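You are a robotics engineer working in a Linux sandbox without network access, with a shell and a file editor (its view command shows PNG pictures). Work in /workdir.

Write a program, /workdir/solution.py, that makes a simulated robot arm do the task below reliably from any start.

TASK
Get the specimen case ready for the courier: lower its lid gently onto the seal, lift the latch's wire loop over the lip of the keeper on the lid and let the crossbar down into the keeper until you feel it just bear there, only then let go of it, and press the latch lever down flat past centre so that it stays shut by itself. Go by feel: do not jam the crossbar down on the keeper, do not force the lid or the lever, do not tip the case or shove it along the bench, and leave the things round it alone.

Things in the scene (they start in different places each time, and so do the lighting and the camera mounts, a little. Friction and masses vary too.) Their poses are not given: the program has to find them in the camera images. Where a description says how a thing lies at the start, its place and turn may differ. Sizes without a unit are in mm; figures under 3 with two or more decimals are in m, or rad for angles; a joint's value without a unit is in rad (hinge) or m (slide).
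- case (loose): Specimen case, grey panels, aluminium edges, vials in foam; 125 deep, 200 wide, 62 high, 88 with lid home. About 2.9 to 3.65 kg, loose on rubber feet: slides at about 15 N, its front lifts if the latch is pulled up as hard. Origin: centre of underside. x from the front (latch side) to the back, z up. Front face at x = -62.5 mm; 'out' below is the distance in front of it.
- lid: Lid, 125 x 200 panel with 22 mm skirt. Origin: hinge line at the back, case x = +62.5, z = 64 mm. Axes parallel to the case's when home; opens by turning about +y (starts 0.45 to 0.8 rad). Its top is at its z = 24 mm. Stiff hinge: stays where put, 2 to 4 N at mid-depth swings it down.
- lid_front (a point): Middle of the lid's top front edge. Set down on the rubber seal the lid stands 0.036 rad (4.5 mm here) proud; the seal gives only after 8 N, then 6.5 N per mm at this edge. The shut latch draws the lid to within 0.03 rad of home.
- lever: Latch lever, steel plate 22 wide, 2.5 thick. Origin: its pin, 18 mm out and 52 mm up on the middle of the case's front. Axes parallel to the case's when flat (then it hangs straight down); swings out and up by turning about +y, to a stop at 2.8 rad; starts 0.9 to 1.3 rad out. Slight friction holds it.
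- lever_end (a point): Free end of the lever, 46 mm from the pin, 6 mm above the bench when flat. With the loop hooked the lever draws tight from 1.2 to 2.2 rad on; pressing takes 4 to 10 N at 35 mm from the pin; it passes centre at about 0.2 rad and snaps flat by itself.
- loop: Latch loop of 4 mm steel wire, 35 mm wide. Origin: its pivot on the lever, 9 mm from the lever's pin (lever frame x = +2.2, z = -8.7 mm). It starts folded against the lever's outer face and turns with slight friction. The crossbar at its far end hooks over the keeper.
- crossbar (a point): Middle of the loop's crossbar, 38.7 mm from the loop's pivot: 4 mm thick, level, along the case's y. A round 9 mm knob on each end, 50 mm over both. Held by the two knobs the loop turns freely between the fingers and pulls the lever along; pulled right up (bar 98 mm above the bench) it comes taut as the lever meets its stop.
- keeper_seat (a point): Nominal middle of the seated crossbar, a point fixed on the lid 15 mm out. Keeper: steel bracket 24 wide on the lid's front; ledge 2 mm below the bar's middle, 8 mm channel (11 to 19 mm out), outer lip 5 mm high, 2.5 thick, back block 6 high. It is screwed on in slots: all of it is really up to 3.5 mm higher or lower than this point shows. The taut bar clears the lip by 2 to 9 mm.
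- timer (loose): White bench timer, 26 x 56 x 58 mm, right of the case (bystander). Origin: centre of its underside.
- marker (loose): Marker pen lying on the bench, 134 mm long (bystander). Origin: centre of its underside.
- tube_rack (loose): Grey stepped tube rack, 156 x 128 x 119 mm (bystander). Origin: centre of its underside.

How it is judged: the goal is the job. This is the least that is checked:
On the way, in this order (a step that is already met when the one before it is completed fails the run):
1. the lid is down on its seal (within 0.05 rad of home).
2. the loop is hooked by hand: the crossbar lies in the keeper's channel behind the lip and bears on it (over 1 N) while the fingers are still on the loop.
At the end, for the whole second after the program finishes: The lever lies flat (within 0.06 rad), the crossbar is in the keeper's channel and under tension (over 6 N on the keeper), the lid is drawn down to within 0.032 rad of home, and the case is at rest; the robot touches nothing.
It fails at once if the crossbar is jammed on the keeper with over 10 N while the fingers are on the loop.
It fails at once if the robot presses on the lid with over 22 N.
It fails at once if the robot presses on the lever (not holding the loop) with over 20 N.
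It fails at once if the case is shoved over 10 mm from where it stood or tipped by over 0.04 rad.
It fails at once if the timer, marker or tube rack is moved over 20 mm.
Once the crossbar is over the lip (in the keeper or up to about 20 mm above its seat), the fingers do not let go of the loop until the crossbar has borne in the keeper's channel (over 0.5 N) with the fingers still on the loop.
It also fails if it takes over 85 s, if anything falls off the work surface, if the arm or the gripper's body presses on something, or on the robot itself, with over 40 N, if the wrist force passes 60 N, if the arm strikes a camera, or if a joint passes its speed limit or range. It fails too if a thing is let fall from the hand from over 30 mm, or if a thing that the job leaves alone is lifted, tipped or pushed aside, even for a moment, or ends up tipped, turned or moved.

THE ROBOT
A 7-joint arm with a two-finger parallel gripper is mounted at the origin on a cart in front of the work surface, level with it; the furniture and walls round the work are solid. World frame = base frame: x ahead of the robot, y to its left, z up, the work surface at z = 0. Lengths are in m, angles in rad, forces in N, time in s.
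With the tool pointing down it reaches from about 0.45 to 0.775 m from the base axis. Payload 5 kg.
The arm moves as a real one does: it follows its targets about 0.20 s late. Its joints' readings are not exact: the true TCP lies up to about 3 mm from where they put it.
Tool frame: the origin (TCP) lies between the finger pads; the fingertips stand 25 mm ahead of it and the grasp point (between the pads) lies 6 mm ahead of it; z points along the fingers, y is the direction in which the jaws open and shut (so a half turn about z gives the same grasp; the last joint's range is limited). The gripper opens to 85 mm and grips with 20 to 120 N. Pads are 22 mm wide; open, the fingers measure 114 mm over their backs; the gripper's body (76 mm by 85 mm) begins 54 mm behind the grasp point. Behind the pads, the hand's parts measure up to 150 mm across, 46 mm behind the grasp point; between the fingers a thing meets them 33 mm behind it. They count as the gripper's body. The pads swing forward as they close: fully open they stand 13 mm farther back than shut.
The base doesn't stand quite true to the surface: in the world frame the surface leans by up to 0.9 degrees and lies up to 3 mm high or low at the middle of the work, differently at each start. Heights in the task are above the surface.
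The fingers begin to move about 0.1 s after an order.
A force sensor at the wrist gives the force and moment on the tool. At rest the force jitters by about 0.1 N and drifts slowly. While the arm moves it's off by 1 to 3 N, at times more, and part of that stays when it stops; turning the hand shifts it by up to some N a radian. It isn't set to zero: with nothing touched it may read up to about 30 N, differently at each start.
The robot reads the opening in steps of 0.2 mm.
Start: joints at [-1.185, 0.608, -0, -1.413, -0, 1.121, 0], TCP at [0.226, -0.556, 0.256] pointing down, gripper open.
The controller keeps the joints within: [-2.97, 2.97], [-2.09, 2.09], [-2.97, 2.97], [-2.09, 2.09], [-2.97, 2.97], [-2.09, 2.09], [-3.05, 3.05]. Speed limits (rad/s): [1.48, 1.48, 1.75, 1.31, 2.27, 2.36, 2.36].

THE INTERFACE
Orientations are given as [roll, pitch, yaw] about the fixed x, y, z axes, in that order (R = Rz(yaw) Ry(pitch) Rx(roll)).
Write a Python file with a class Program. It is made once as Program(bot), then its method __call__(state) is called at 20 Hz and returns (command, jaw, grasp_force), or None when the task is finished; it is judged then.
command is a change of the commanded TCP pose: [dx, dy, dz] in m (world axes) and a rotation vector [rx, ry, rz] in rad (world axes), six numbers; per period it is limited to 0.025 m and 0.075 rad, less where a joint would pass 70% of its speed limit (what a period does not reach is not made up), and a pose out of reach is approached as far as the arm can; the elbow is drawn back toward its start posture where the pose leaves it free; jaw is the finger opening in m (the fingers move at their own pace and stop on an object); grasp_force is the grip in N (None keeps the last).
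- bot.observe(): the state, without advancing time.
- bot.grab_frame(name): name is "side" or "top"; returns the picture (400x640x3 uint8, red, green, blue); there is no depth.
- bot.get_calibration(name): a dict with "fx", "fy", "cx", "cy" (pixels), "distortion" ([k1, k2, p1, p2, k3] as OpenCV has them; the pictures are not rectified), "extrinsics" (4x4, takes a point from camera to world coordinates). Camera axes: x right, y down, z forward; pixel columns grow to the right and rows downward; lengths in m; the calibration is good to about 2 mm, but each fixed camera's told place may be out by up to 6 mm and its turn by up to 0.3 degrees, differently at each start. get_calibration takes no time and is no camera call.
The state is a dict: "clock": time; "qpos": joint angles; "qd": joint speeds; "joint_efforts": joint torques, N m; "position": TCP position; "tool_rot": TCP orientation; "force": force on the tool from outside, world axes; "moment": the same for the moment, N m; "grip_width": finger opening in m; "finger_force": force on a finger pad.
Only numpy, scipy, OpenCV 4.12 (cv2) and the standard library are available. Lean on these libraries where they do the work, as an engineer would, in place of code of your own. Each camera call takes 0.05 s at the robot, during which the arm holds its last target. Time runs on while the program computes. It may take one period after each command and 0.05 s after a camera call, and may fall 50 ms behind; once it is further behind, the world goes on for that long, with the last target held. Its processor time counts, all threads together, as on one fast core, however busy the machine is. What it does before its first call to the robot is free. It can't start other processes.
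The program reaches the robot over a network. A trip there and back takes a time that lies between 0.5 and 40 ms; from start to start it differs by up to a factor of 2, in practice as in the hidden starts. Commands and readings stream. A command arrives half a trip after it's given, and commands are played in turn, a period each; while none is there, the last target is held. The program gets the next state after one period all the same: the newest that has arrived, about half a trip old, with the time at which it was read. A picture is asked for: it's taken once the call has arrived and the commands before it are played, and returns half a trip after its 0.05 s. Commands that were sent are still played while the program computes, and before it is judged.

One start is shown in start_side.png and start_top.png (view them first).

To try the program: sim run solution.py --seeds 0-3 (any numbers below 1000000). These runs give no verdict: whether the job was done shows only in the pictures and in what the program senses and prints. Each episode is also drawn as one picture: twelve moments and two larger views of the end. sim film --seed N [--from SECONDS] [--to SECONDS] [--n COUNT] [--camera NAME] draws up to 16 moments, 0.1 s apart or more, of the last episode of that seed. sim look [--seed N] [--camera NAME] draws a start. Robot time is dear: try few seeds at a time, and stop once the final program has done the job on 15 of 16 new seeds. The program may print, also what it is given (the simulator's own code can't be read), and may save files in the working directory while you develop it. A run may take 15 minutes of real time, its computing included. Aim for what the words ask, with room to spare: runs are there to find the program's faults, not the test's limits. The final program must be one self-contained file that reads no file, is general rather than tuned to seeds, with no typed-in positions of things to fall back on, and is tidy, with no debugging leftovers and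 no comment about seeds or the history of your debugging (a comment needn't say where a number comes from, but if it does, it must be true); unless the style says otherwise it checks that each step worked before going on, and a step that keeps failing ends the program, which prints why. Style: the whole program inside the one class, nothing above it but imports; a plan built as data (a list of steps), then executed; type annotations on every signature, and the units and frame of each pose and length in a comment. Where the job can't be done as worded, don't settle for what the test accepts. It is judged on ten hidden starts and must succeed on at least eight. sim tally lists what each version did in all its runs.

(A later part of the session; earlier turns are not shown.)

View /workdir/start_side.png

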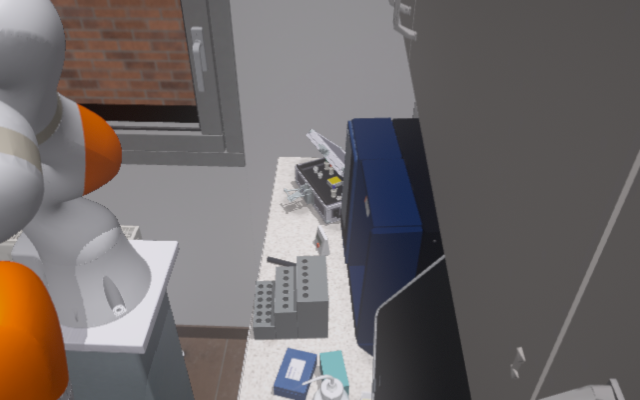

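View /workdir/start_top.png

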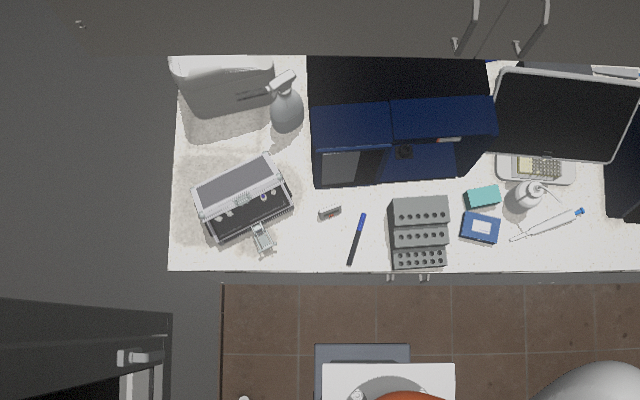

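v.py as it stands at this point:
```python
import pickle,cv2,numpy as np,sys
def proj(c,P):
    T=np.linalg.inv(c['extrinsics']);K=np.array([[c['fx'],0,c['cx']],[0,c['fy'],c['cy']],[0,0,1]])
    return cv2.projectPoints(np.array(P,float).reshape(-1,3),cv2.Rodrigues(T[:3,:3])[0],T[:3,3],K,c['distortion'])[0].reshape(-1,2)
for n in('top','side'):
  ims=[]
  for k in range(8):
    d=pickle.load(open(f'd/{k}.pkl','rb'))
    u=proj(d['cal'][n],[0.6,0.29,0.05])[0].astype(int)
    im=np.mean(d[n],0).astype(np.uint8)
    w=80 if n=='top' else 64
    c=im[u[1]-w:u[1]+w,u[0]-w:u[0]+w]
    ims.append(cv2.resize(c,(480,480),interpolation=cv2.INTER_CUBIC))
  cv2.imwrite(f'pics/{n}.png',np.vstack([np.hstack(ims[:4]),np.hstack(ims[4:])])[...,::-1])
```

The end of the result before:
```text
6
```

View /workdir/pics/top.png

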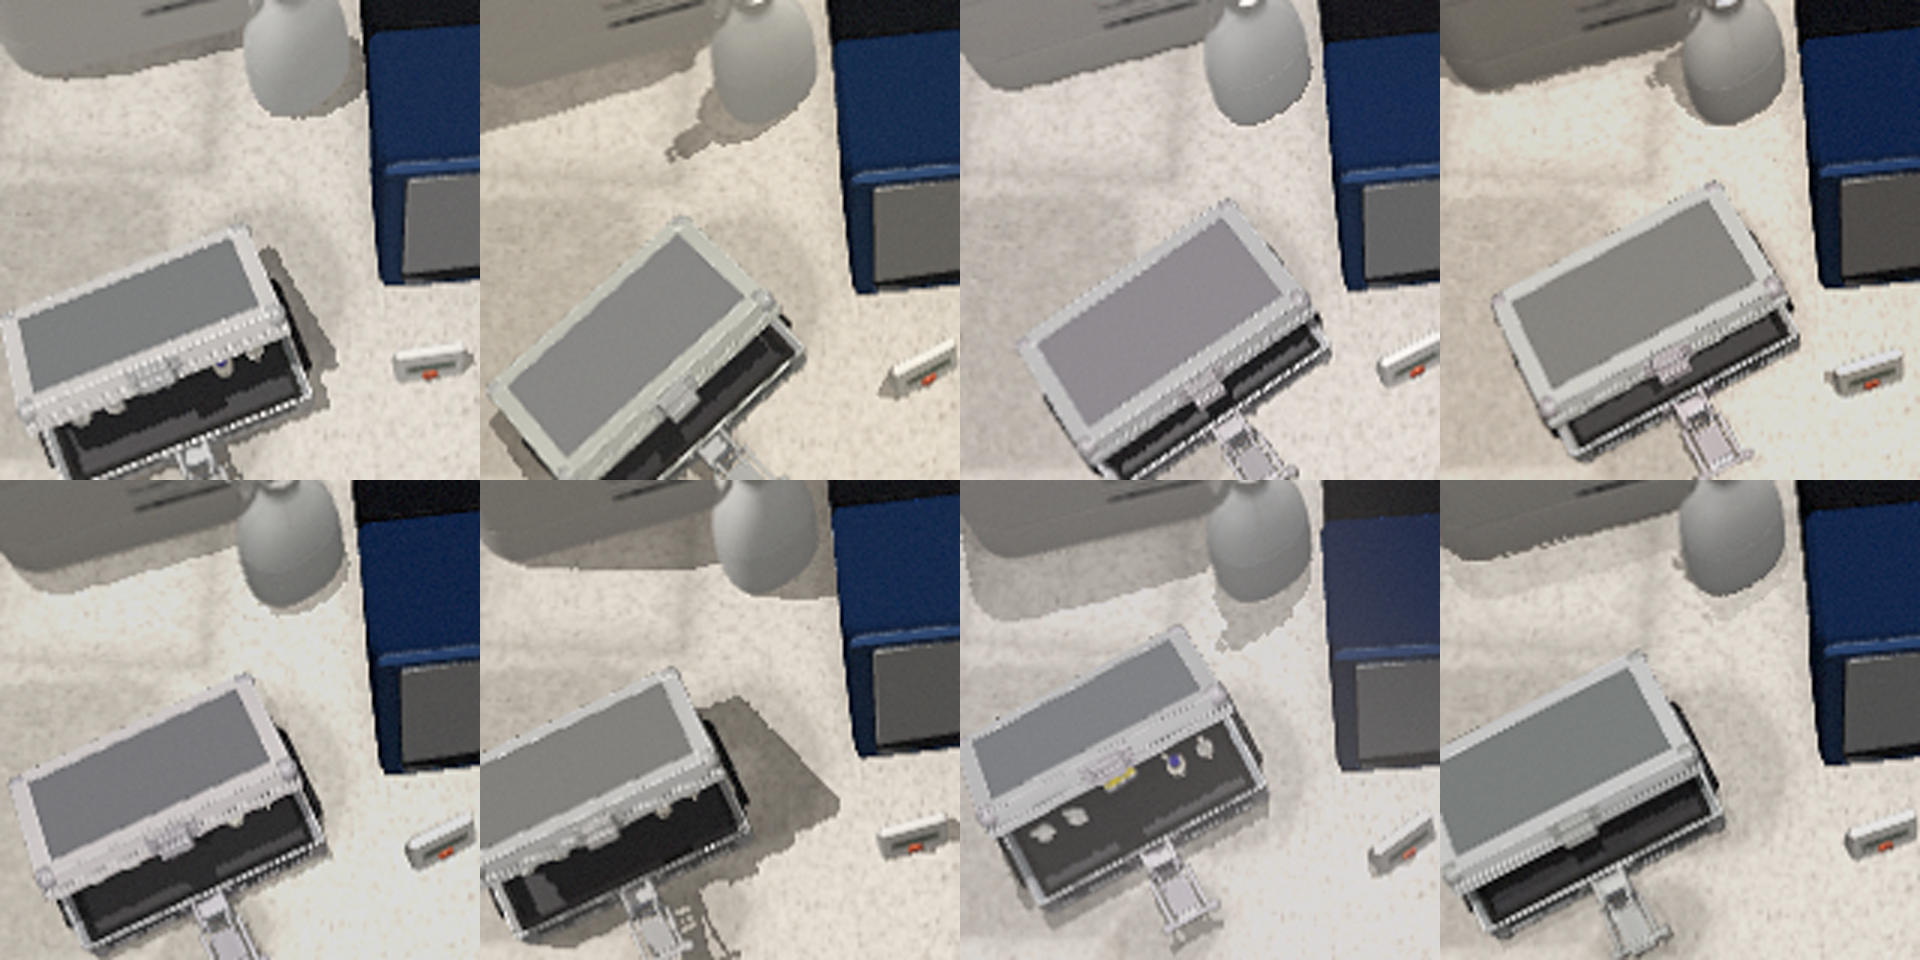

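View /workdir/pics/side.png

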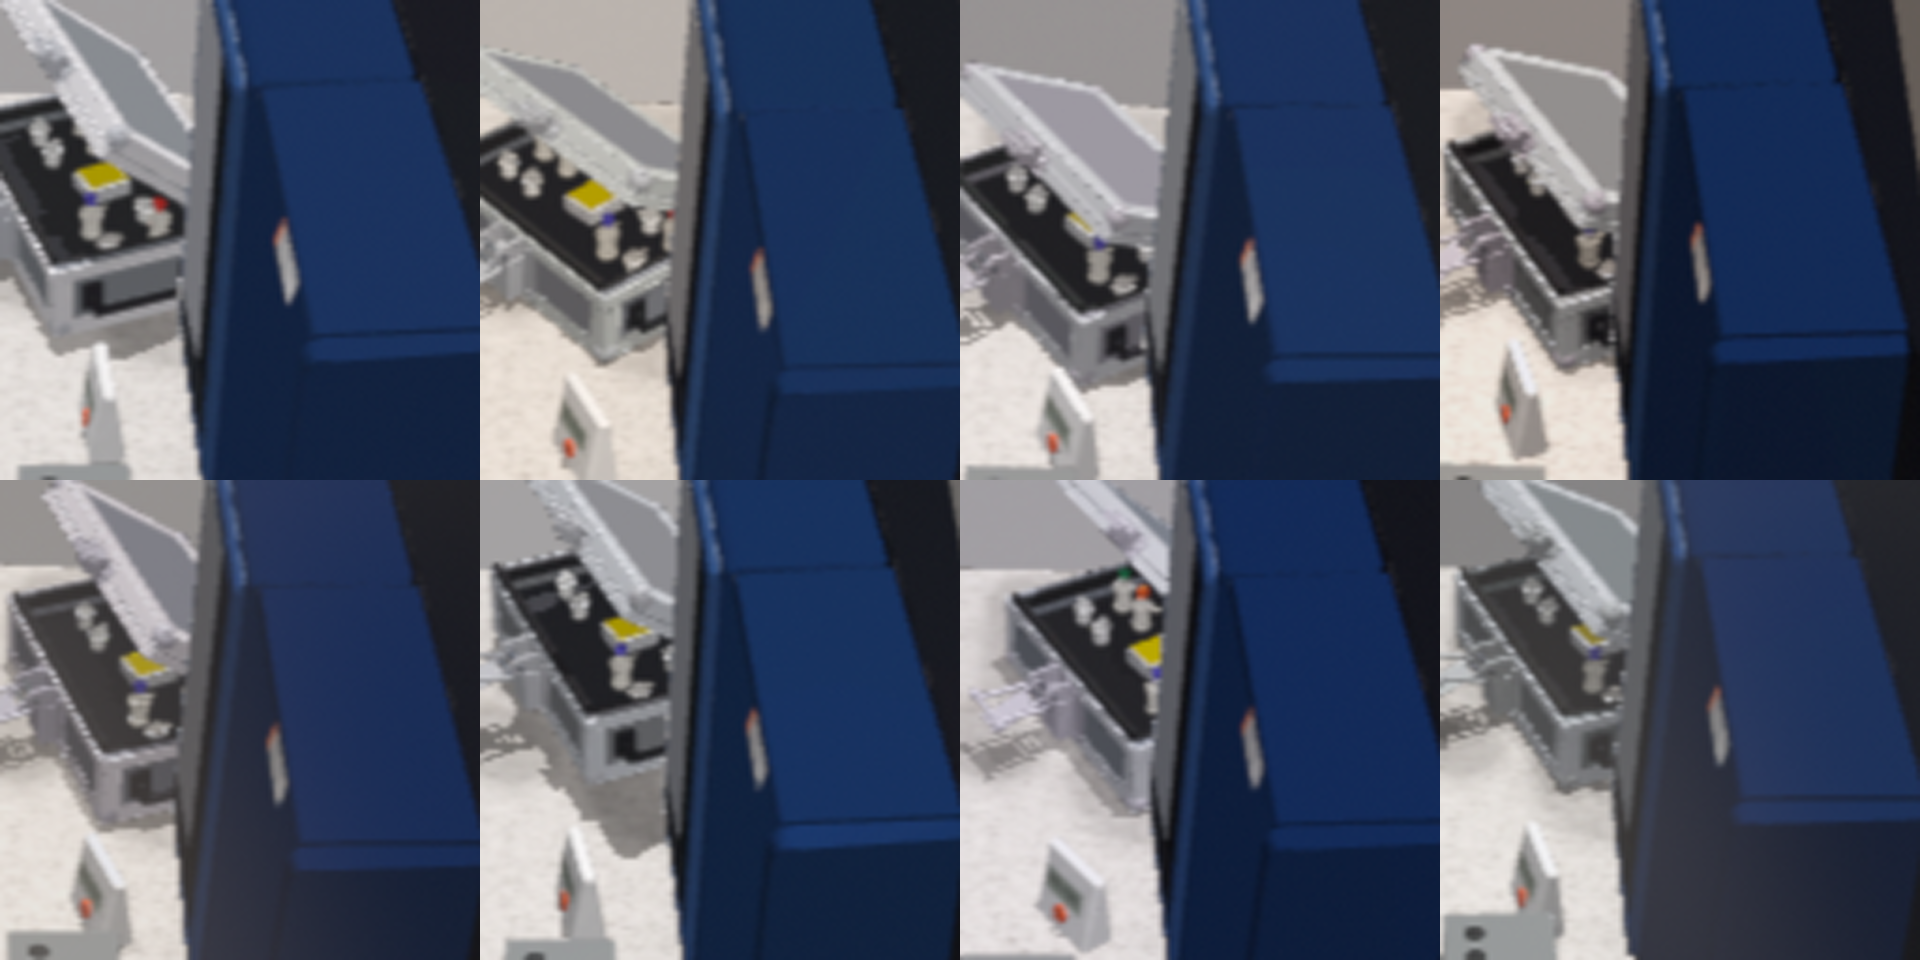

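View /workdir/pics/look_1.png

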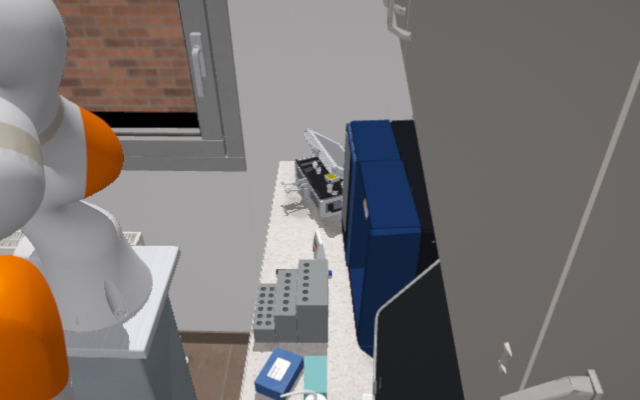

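```bash
cd /workdir; cat > v2.py <<'E'
import pickle,cv2,numpy as np,sys
from v import proj
ims=[]
for k in (2,3,5,6):
  d=pickle.load(open(f'd/{k}.pkl','rb'))
  row=[]
  for n,P in(('top',[0.53,0.32,0.05]),('side',[0.49,0.3,0.05])):
    u=proj(d['cal'][n],P)[0].astype(int)
    im=np.mean(d[n],0).astype(np.uint8)
    w=64 if n=='top' else 45
    c=im[u[1]-w:u[1]+w,u[0]-w:u[0]+w]
    row.append(cv2.resize(c,(768,768),interpolation=cv2.INTER_CUBIC))
  ims.append(np.hstack(row))
cv2.imwrite(f'pics/a.png',np.vstack(ims[:2])[...,::-1])
cv2.imwrite(f'pics/b.png',np.vstack(ims[2:])[...,::-1])
d=pickle.load(open(f'd/0.pkl','rb'))
for n in('top','side'):cv2.imwrite(f'pics/{n}0.png',cv2.resize(d[n][0][...,::-1],None,fx=2.5,fy=2.5,interpolation=cv2.INTER_CUBIC))
print(np.std(d['top'][0].astype(float)-d['top'][1]))
E
python3 v2.py
```

View /workdir/pics/a.png

View /workdir/pics/top0.png

View /workdir/pics/side0.png

```text
3.469372637378008
```

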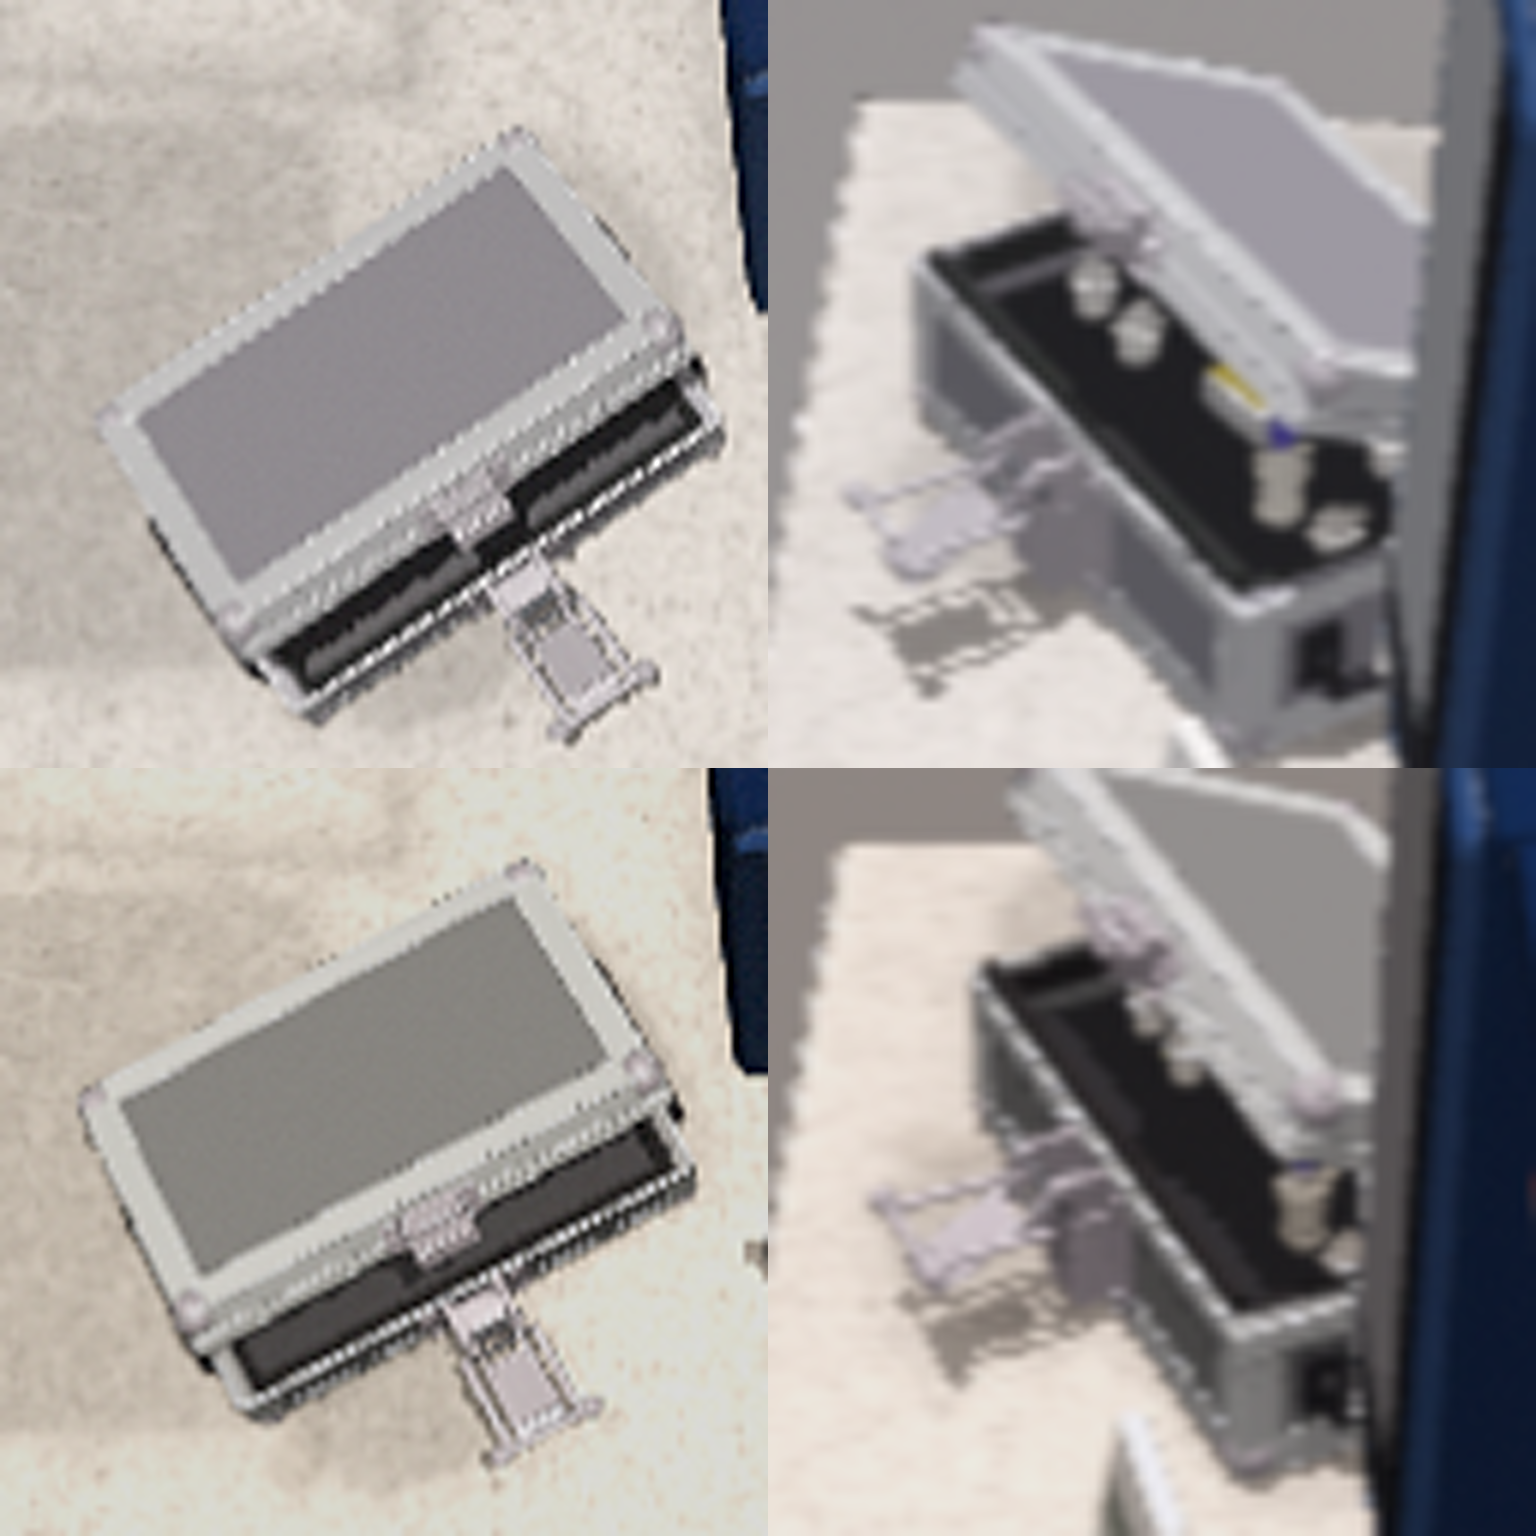

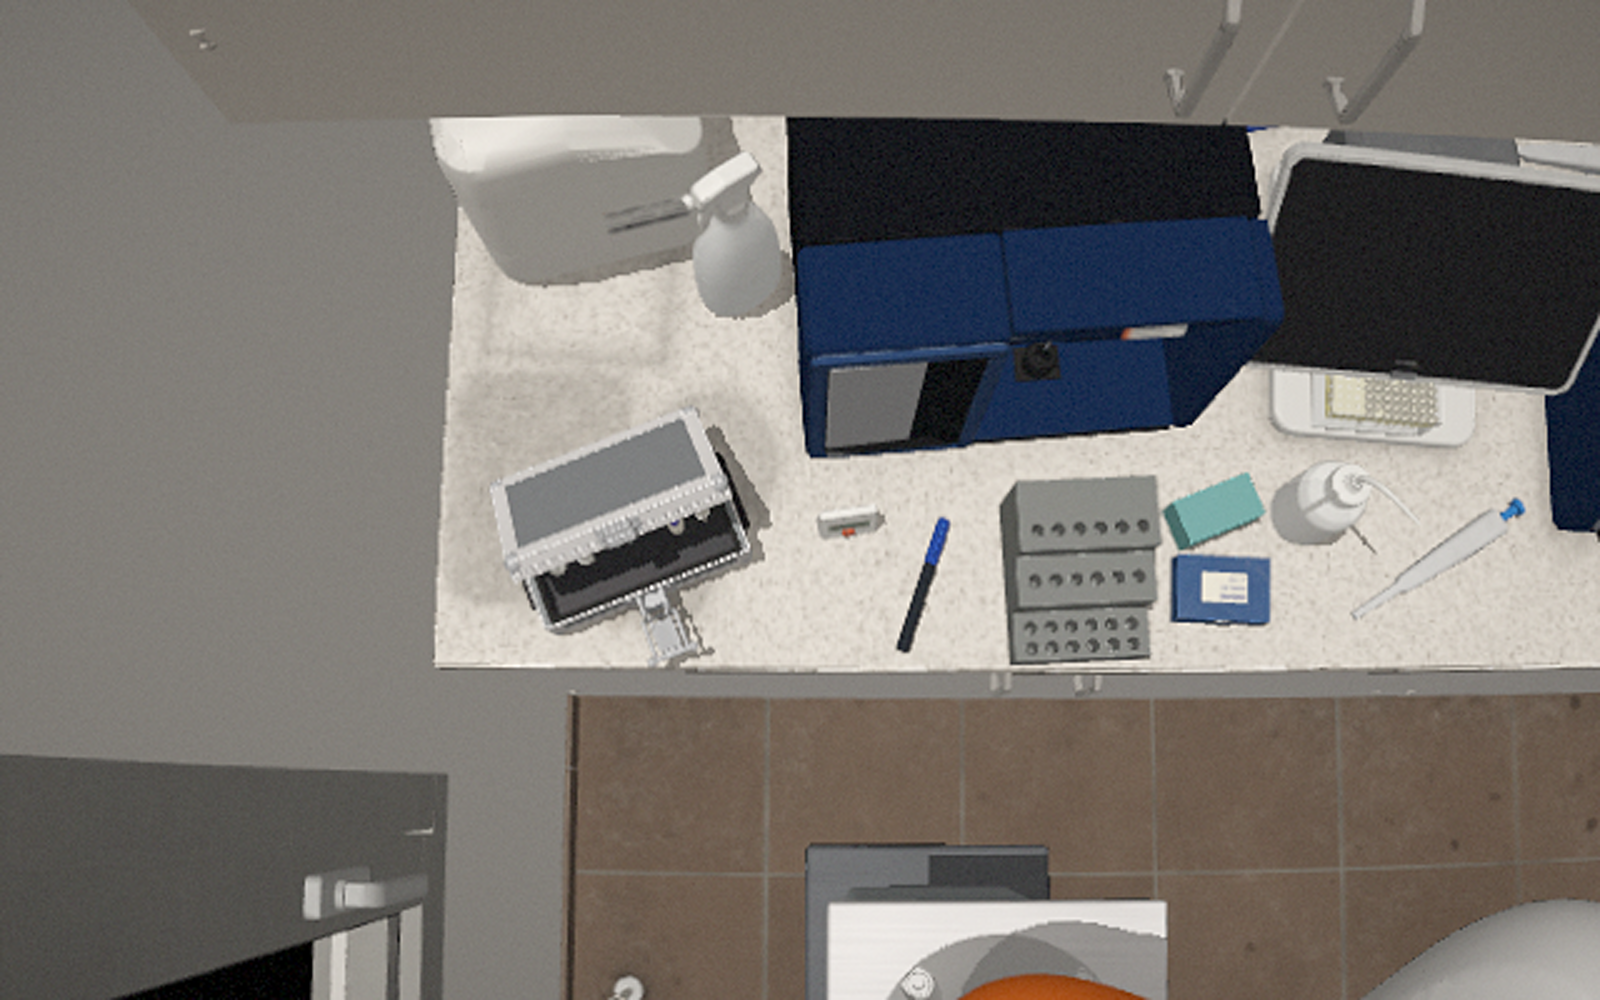

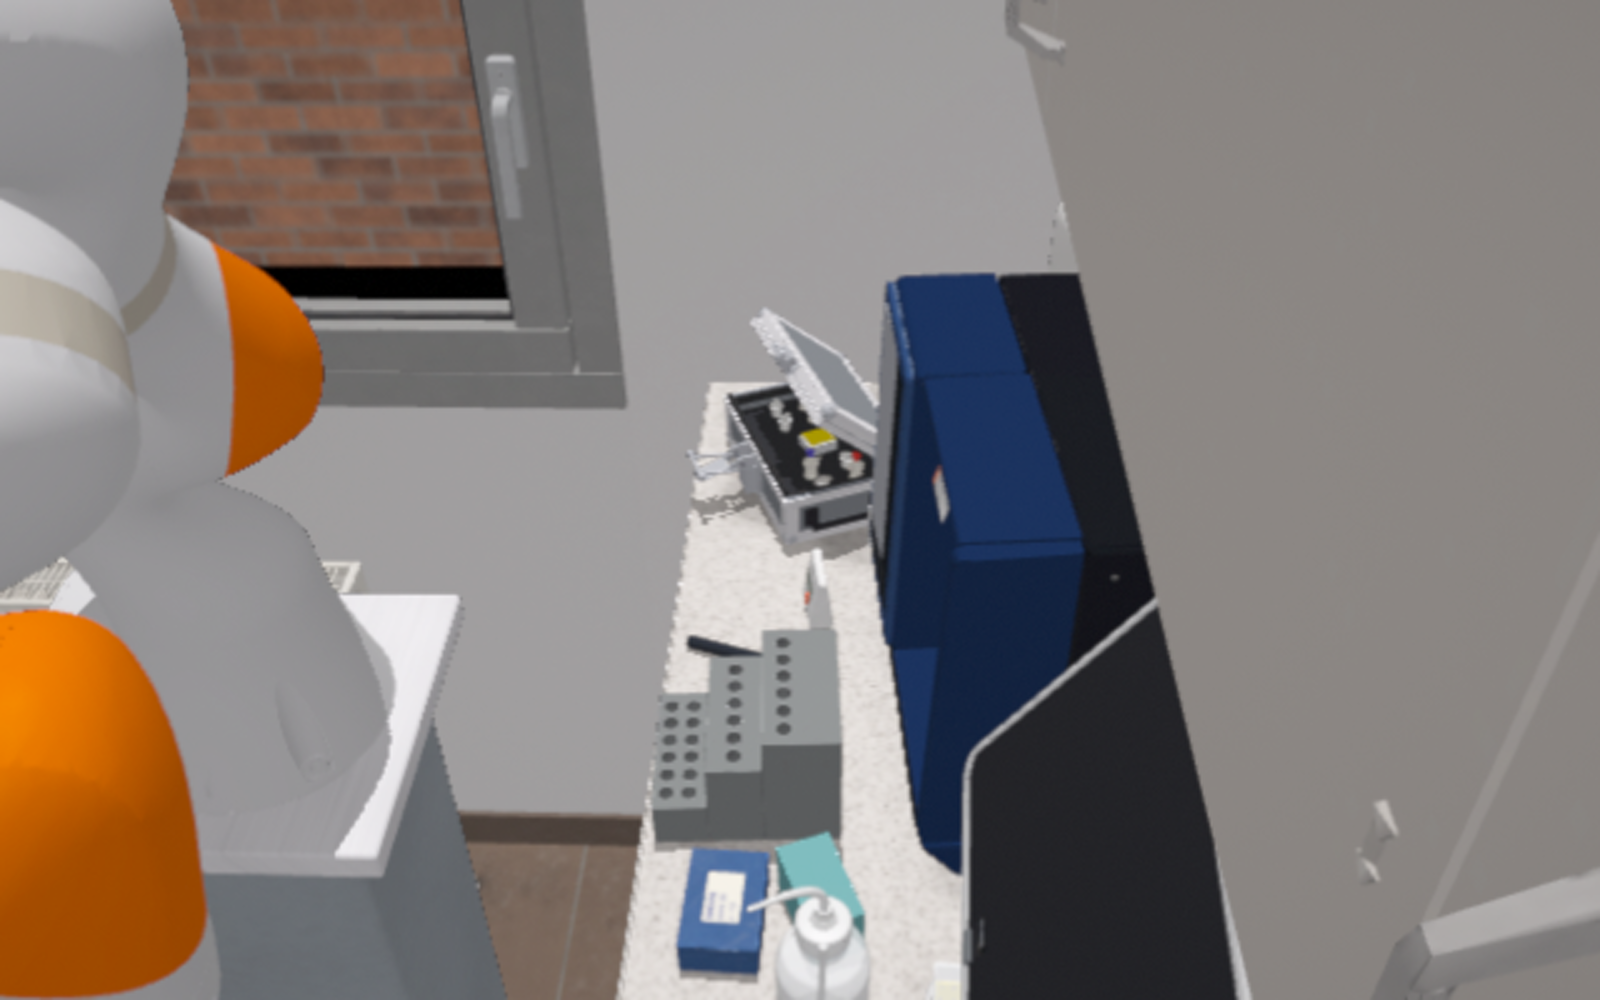

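```bash
cd /workdir; cat > fit.py <<'E'
import pickle,cv2,numpy as np,time
from scipy.optimize import least_squares
from scipy.ndimage import map_coordinates
from scipy.spatial.transform import Rotation as Ro
def KK(c): return np.array([[c['fx'],0,c['cx']],[0,c['fy'],c['cy']],[0,0,1]])
def proj(c,P):
    T=np.linalg.inv(c['extrinsics'])
    return cv2.projectPoints(np.array(P,float).reshape(-1,3),cv2.Rodrigues(T[:3,:3])[0],T[:3,3],KK(c),c['distortion'])[0].reshape(-1,2)
def ray(c,u):
    n=cv2.undistortPoints(np.array(u,float).reshape(-1,1,2),KK(c),c['distortion']).reshape(-1,2)
    return c['extrinsics'][:3,3],np.c_[n,np.ones(len(n))]@c['extrinsics'][:3,:3].T
def onz(c,u,z):
    o,d=ray(c,u);return o+d*((z-o[2])/d[:,2:])
def tri(cal,a,b):
    o1,d1=ray(cal['top'],np.array(a)/2.5);o2,d2=ray(cal['side'],np.array(b)/2.5)
    t=np.linalg.lstsq(np.c_[d1[0],-d2[0]],o2-o1,rcond=None)[0];return (o1+t[0]*d1[0]).round(3),(o2+t[1]*d2[0]).round(3)
def lidp(p,P):
    return casep(p,Ro.from_euler('y',p[3]).apply(P)+[.0625,0,.064])
def casep(p,P): return Ro.from_euler('z',p[2]).apply(P)+[p[0],p[1],0]
def edges(p,g):
    b,hw,rim=g
    t=np.linspace(-.85,.85,24);o=np.ones(24);hx=.0625-b
    P=[];N=[]
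    for s in(-1,1):
        P.append(np.c_[-.0625+s*hx*o,hw*t,.024*o]);N.append(np.c_[s*o,0*o,0*o])
        P.append(np.c_[-.0625+hx*t,s*hw*o,.024*o]);N.append(np.c_[0*o,s*o,0*o])
    P=np.vstack(P);N=np.vstack(N)
    y=np.r_[np.linspace(-.085,-.025,16),np.linspace(.025,.085,16)]
    Q=np.c_[(-.0625+rim)+0*y,y,.062+0*y]
    return np.vstack([lidp(p,P),casep(p,Q)]),np.vstack([lidp(p,P+.001*N),casep(p,Q+[-.001,0,0])])
def measure(c,gray,p,g,R):
    A,B=edges(p,g);a=proj(c,A);n=proj(c,B)-a;n/=np.linalg.norm(n,axis=1)[:,None]
    s=np.arange(-R,R+.01,.1);pts=a[:,None]+s[None,:,None]*n[:,None]
    f=lambda q:map_coordinates(gray,[q[...,1],q[...,0]],order=1)
    gr=f(pts+.7*n[:,None])-f(pts-.7*n[:,None])
    k=gr.argmax(1);return a+s[k,None]*n,n,gr.max(1)
def cands(c,gray):
    out=[]
    for th in range(60,230,10):
        m=cv2.morphologyEx((gray<th).astype(np.uint8),cv2.MORPH_OPEN,np.ones((3,3),np.uint8))
        for ct in cv2.findContours(m,cv2.RETR_LIST,cv2.CHAIN_APPROX_SIMPLE)[0]:
            if not 800<cv2.contourArea(ct)<6000: continue
            w=onz(c,ct,.12)[:,:2].astype(np.float32)
            ce,(a,b),an=cv2.minAreaRect(w*1000)
            if a>b:a,b,an=b,a,an+90
            if 160<b<195 and 45<a<110 and cv2.contourArea(w*1000)>.75*a*b: out.append((th,ce,a,b,an))
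    return out
if __name__=='__main__':
  D=[pickle.load(open(f'd/{k}.pkl','rb')) for k in range(8)]
  cal=D[0]['cal']
  print('analyser',tri(cal,(815,360),(890,285)),tri(cal,(1283,318),(958,548)),'wash',tri(cal,(1355,483),(825,895)),'monitor',tri(cal,(1295,150),(1158,600)),'cab',tri(cal,(1180,100),(1370,870)))
  g=np.array([.012,.088,.004]);ps=[];G=[]
  for d in D:
    c=d['cal']['top'];gray=np.mean(d['top'],(0,3));G.append(gray)
    cs=cands(c,gray);print([(t,np.round(ce),round(a),round(b),round(an)) for t,ce,a,b,an in cs][::3],len(cs))
    _,ce,a,b,an=cs[len(cs)//2];yaw=(np.radians(an)+np.pi/2)%np.pi-np.pi/2
    best=None
    for ang in np.arange(.35,.95,.03):
        p=np.array([0,0,yaw,ang]);m=lidp(p,[-.0625,0,.024])
        u=proj(c,[ce[0]/1e3,ce[1]/1e3,.12]);p[:2]=(onz(c,u,m[2])[0]-m)[:2]
        sc=measure(c,gray,p,g,1)[2].mean()
        if best is None or sc>best[0]:best=sc,p
    ps.append(best[1])
  ps=np.array(ps)
  for R in(2.5,1.5,1.5):
    M=[measure(d['cal']['top'],gr,p,g,R) for d,gr,p in zip(D,G,ps)]
    def res(x):
        return np.concatenate([((proj(d['cal']['top'],edges(p,x[:3])[0])-m[0])*m[1]).sum(1) for d,m,p in zip(D,M,x[3:].reshape(-1,4))])
    r=least_squares(res,np.r_[g,ps.ravel()],loss='soft_l1',f_scale=.3,x_scale='jac');g=r.x[:3];ps=r.x[3:].reshape(-1,4);print(g,r.fun.std())
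  print(ps.round(4),[np.round([np.median(m[2][:96]),np.median(m[2][96:])]) for m in M])
  for p in ps: f=casep(p,[-.0625,0,0]);print(np.hypot(*f[:2]).round(3),np.degrees(np.arctan2(f[1],f[0])).round(1),np.degrees(p[2]).round(1))
  for n in('top','side'):
   ims=[]
   for d,p in zip(D,ps):
    c=d['cal'][n];u=proj(c,casep(p,[-.03,0,.07]))[0].astype(int)-60
    im=cv2.resize(np.mean(d[n],0).astype(np.uint8)[u[1]:u[1]+120,u[0]:u[0]+120],None,fx=4,fy=4,interpolation=cv2.INTER_CUBIC)
    th=np.array([.9,1.1,1.3])
    kn=[[-.0805-.047*np.sin(t)-.003*np.cos(t),y,.052-.047*np.cos(t)+.003*np.sin(t)] for t in th for y in(-.0205,.0205)]
    for q in proj(c,np.vstack([edges(p,g)[0][::2],casep(p,kn)])):cv2.circle(im,tuple(((q-u+.5)*4).astype(int)),1,(255,0,0),-1)
    ims.append(im)
   cv2.imwrite(f'pics/{n}.png',np.vstack([np.hstack(ims[:4]),np.hstack(ims[4:])])[...,::-1])
E
python3 fit.py
```

View /workdir/pics/top.png

View /workdir/pics/side.png

```text
analyser (array([0.574, 0.173, 0.35 ]), array([0.569, 0.172, 0.349])) (array([ 0.607, -0.18 ,  0.36 ]), array([ 0.606, -0.18 ,  0.36 ])) wash (array([ 0.52 , -0.303,  0.161]), array([ 0.522, -0.302,  0.161])) monitor (array([ 0.75 , -0.205,  0.349]), array([ 0.731, -0.206,  0.34 ])) cab (array([ 0.934, -0.194,  0.053]), array([ 0.934, -0.194,  0.053]))
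[(90, array([457., 328.]), 46, 185, 22), (150, array([529., 364.]), 56, 177, 22), (180, array([529., 364.]), 59, 179, 22)] 8
[(140, array([510., 358.]), 69, 172, 42), (170, array([510., 358.]), 72, 175, 42)] 5
[(70, array([186.,  54.]), 48, 192, 0), (160, array([523., 316.]), 76, 175, 34), (190, array([524., 316.]), 80, 180, 35)] 7
[(140, array([545., 322.]), 74, 172, 28), (170, array([545., 322.]), 77, 174, 27)] 6
[(130, array([548., 357.]), 60, 175, 23), (160, array([548., 357.]), 62, 176, 23), (190, array([548., 357.]), 64, 176, 23)] 7
[(130, array([552., 397.]), 59, 174, 23), (160, array([551., 398.]), 62, 179, 23), (190, array([552., 398.]), 65, 182, 24)] 7
[(110, array([516., 333.]), 58, 183, 30), (160, array([586., 375.]), 49, 178, 29)] 6
[(70, array([189.,  58.]), 52, 174, 1), (150, array([554., 387.]), 70, 176, 27), (180, array([554., 388.]), 73, 177, 27)] 8
[0.01403003 0.08711083 0.00063562] 0.23030470521612895
[0.01409149 0.08708349 0.00053207] 0.23010006319027446
[0.01405375 0.08707081 0.00056546] 0.22905728008380236
[[0.4997 0.351  0.3826 0.7273]
 [0.4942 0.3444 0.7275 0.5543]
 [0.5112 0.308  0.5956 0.4617]
 [0.5322 0.3161 0.4788 0.4466]
 [0.5233 0.3455 0.404  0.66  ]
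 [0.5278 0.3861 0.411  0.6447]
 [0.5542 0.3558 0.521  0.7945]
 [0.5378 0.3777 0.4657 0.5236]] [array([ 64., 121.]), array([ 46., 123.]), array([ 40., 131.]), array([ 56., 116.]), array([ 66., 106.]), array([55., 71.]), array([49., 73.]), array([ 63., 106.])]
0.55 36.6 21.9
0.54 34.1 41.7
0.534 30.7 34.1
0.557 31.1 27.4
0.566 34.6 23.1
0.593 37.5 23.5
0.596 33.0 29.9
0.595 36.0 26.7
```

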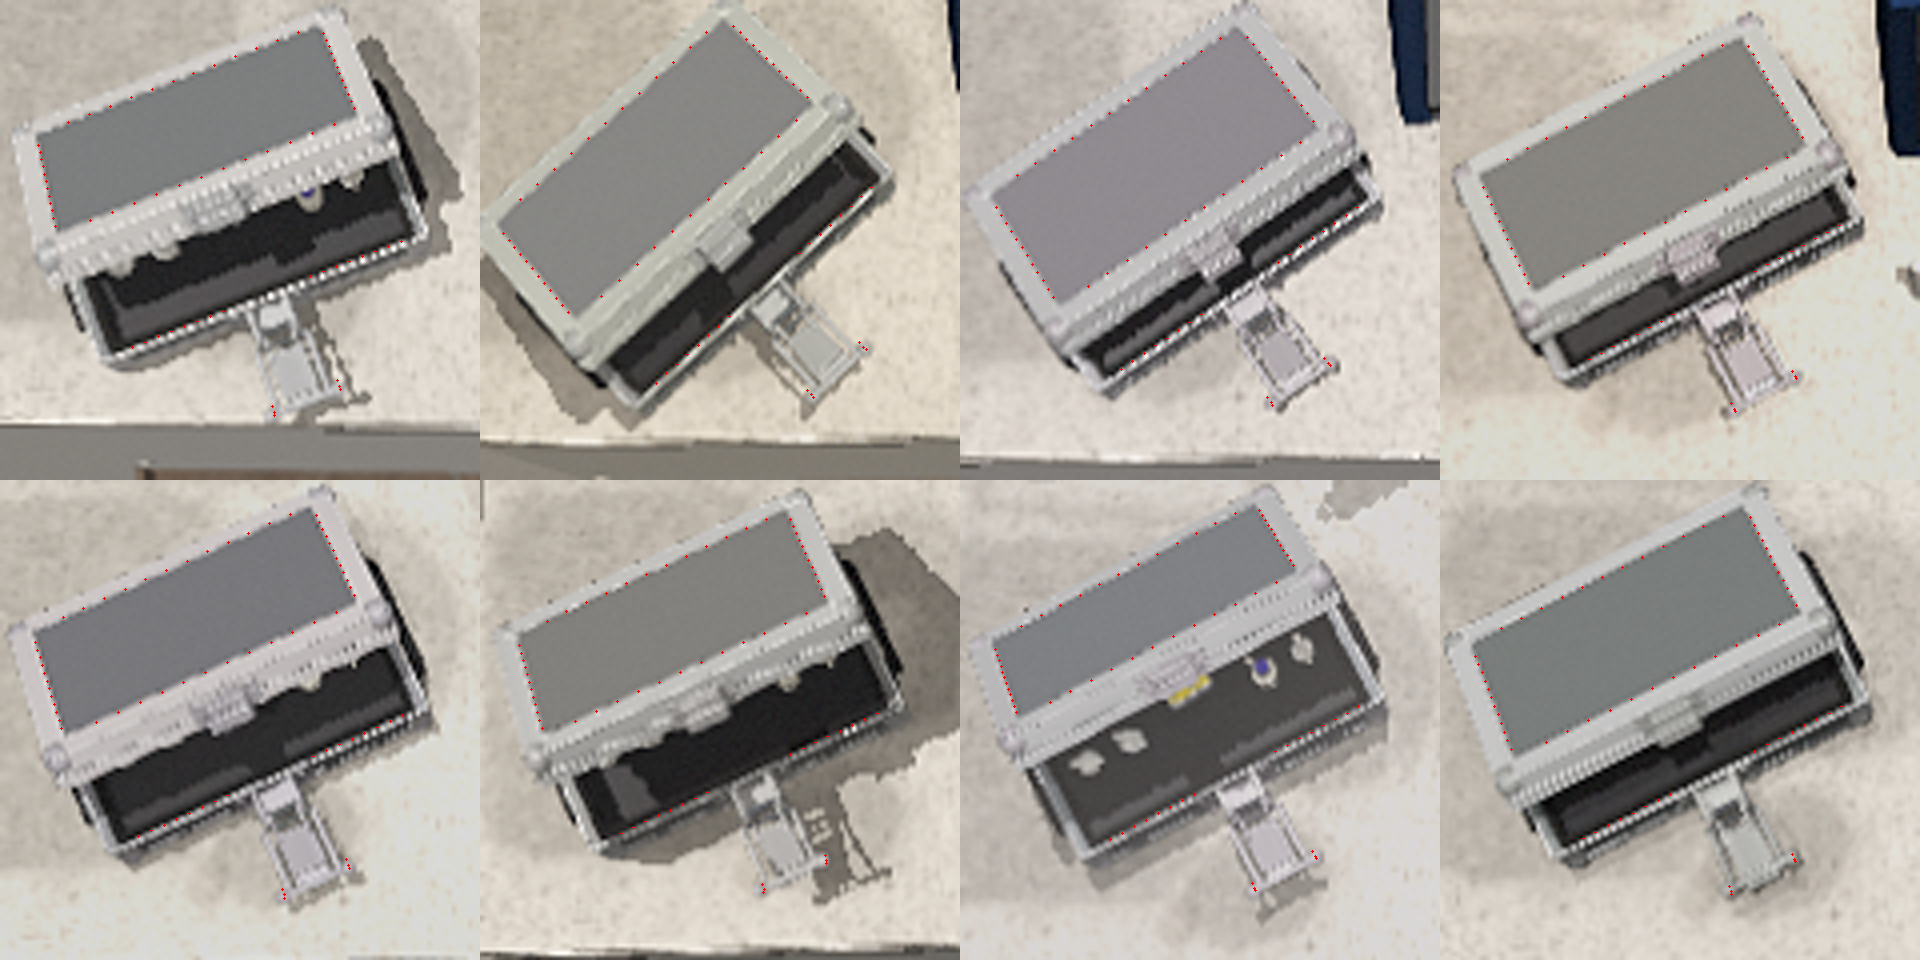

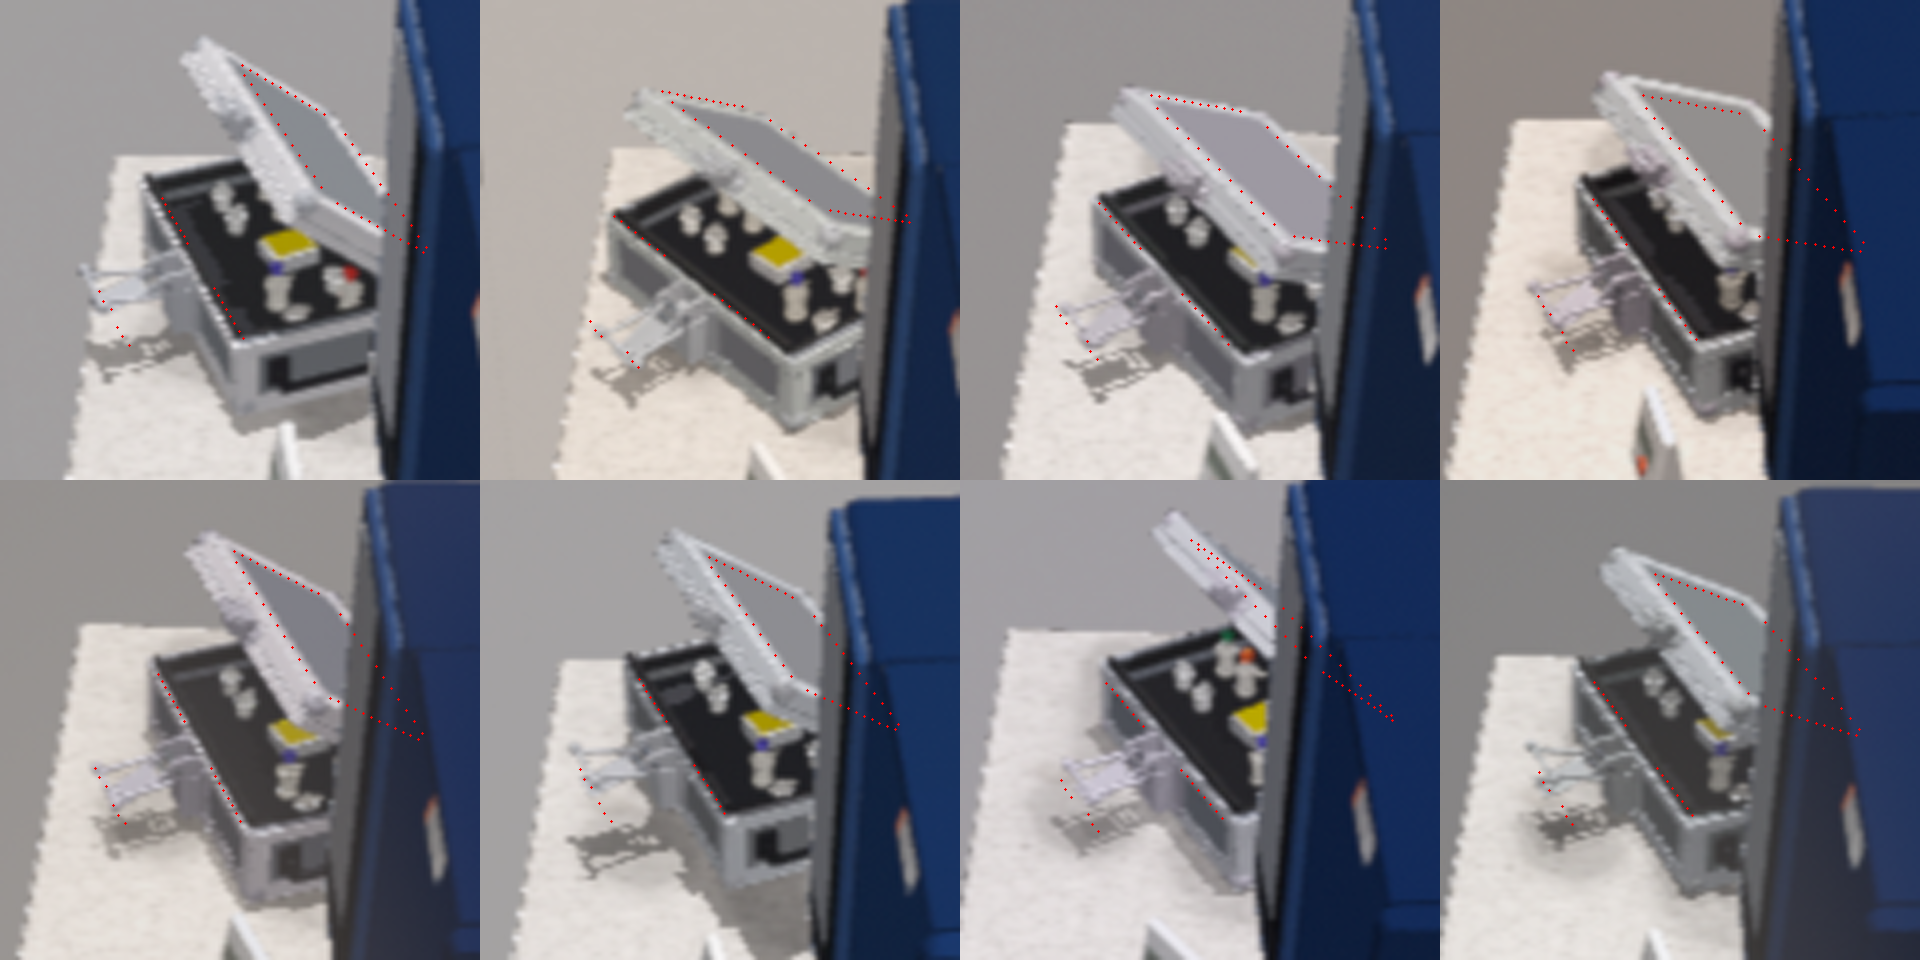

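```bash
cd /workdir; cat >> fit.py <<'E'
  pickle.dump(ps,open('ps.pkl','wb'))
E
python3 fit.py >/dev/null; cat > v3.py <<'E'
from fit import *
ps=pickle.load(open('ps.pkl','rb'));g=np.array([.014,.087,.0006])
ims=[]
for k,p in enumerate(ps):
    d=pickle.load(open(f'd/{k}.pkl','rb'));c=d['cal']['side'];gray=np.mean(d['side'],(0,3))
    A,B=edges(p,g);a=proj(c,A);n=proj(c,B)-a;n/=np.linalg.norm(n,axis=1)[:,None]
    f=lambda q:map_coordinates(gray,[q[...,1],q[...,0]],order=1)
    S=np.array([(x,y) for x in np.arange(-6,6,.25) for y in np.arange(-6,6,.25)])
    q=a[None]+S[:,None];sh=S[np.clip(f(q+.7*n)-f(q-.7*n),-10,50).sum(1).argmax()];print(sh)
    u=(proj(c,casep(p,[-.1,0,.04]))[0]+sh).astype(int)-20
    im=cv2.resize(np.mean(d['side'],0).astype(np.uint8)[u[1]:u[1]+40,u[0]:u[0]+40],None,fx=12,fy=12,interpolation=cv2.INTER_LANCZOS4)
    im=np.clip((im.astype(float)-90)*1.6,0,255).astype(np.uint8)
    kn=[[-.0805-.047*np.sin(t),y,.052-.047*np.cos(t)] for t in np.arange(.9,1.75,.2) for y in(-.0205,.0205)]+[[-.0805,y,.052] for y in(-.011,.011)]
    for q in proj(c,casep(p,kn))+sh:cv2.circle(im,tuple(((q-u+.5)*12).astype(int)),2,(255,0,0),-1)
    ims.append(im)
cv2.imwrite(f'pics/side.png',np.vstack([np.hstack(ims[:4]),np.hstack(ims[4:])])[...,::-1])
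E
python3 v3.py
```

View /workdir/pics/side.png

```text
[-3.25 -1.75]
[2.75 3.  ]
[1.75 1.25]
[-1.   -2.25]
[1.   0.25]
[-1.75 -2.25]
[ 4.   -0.25]
[-2.5  -2.25]
```

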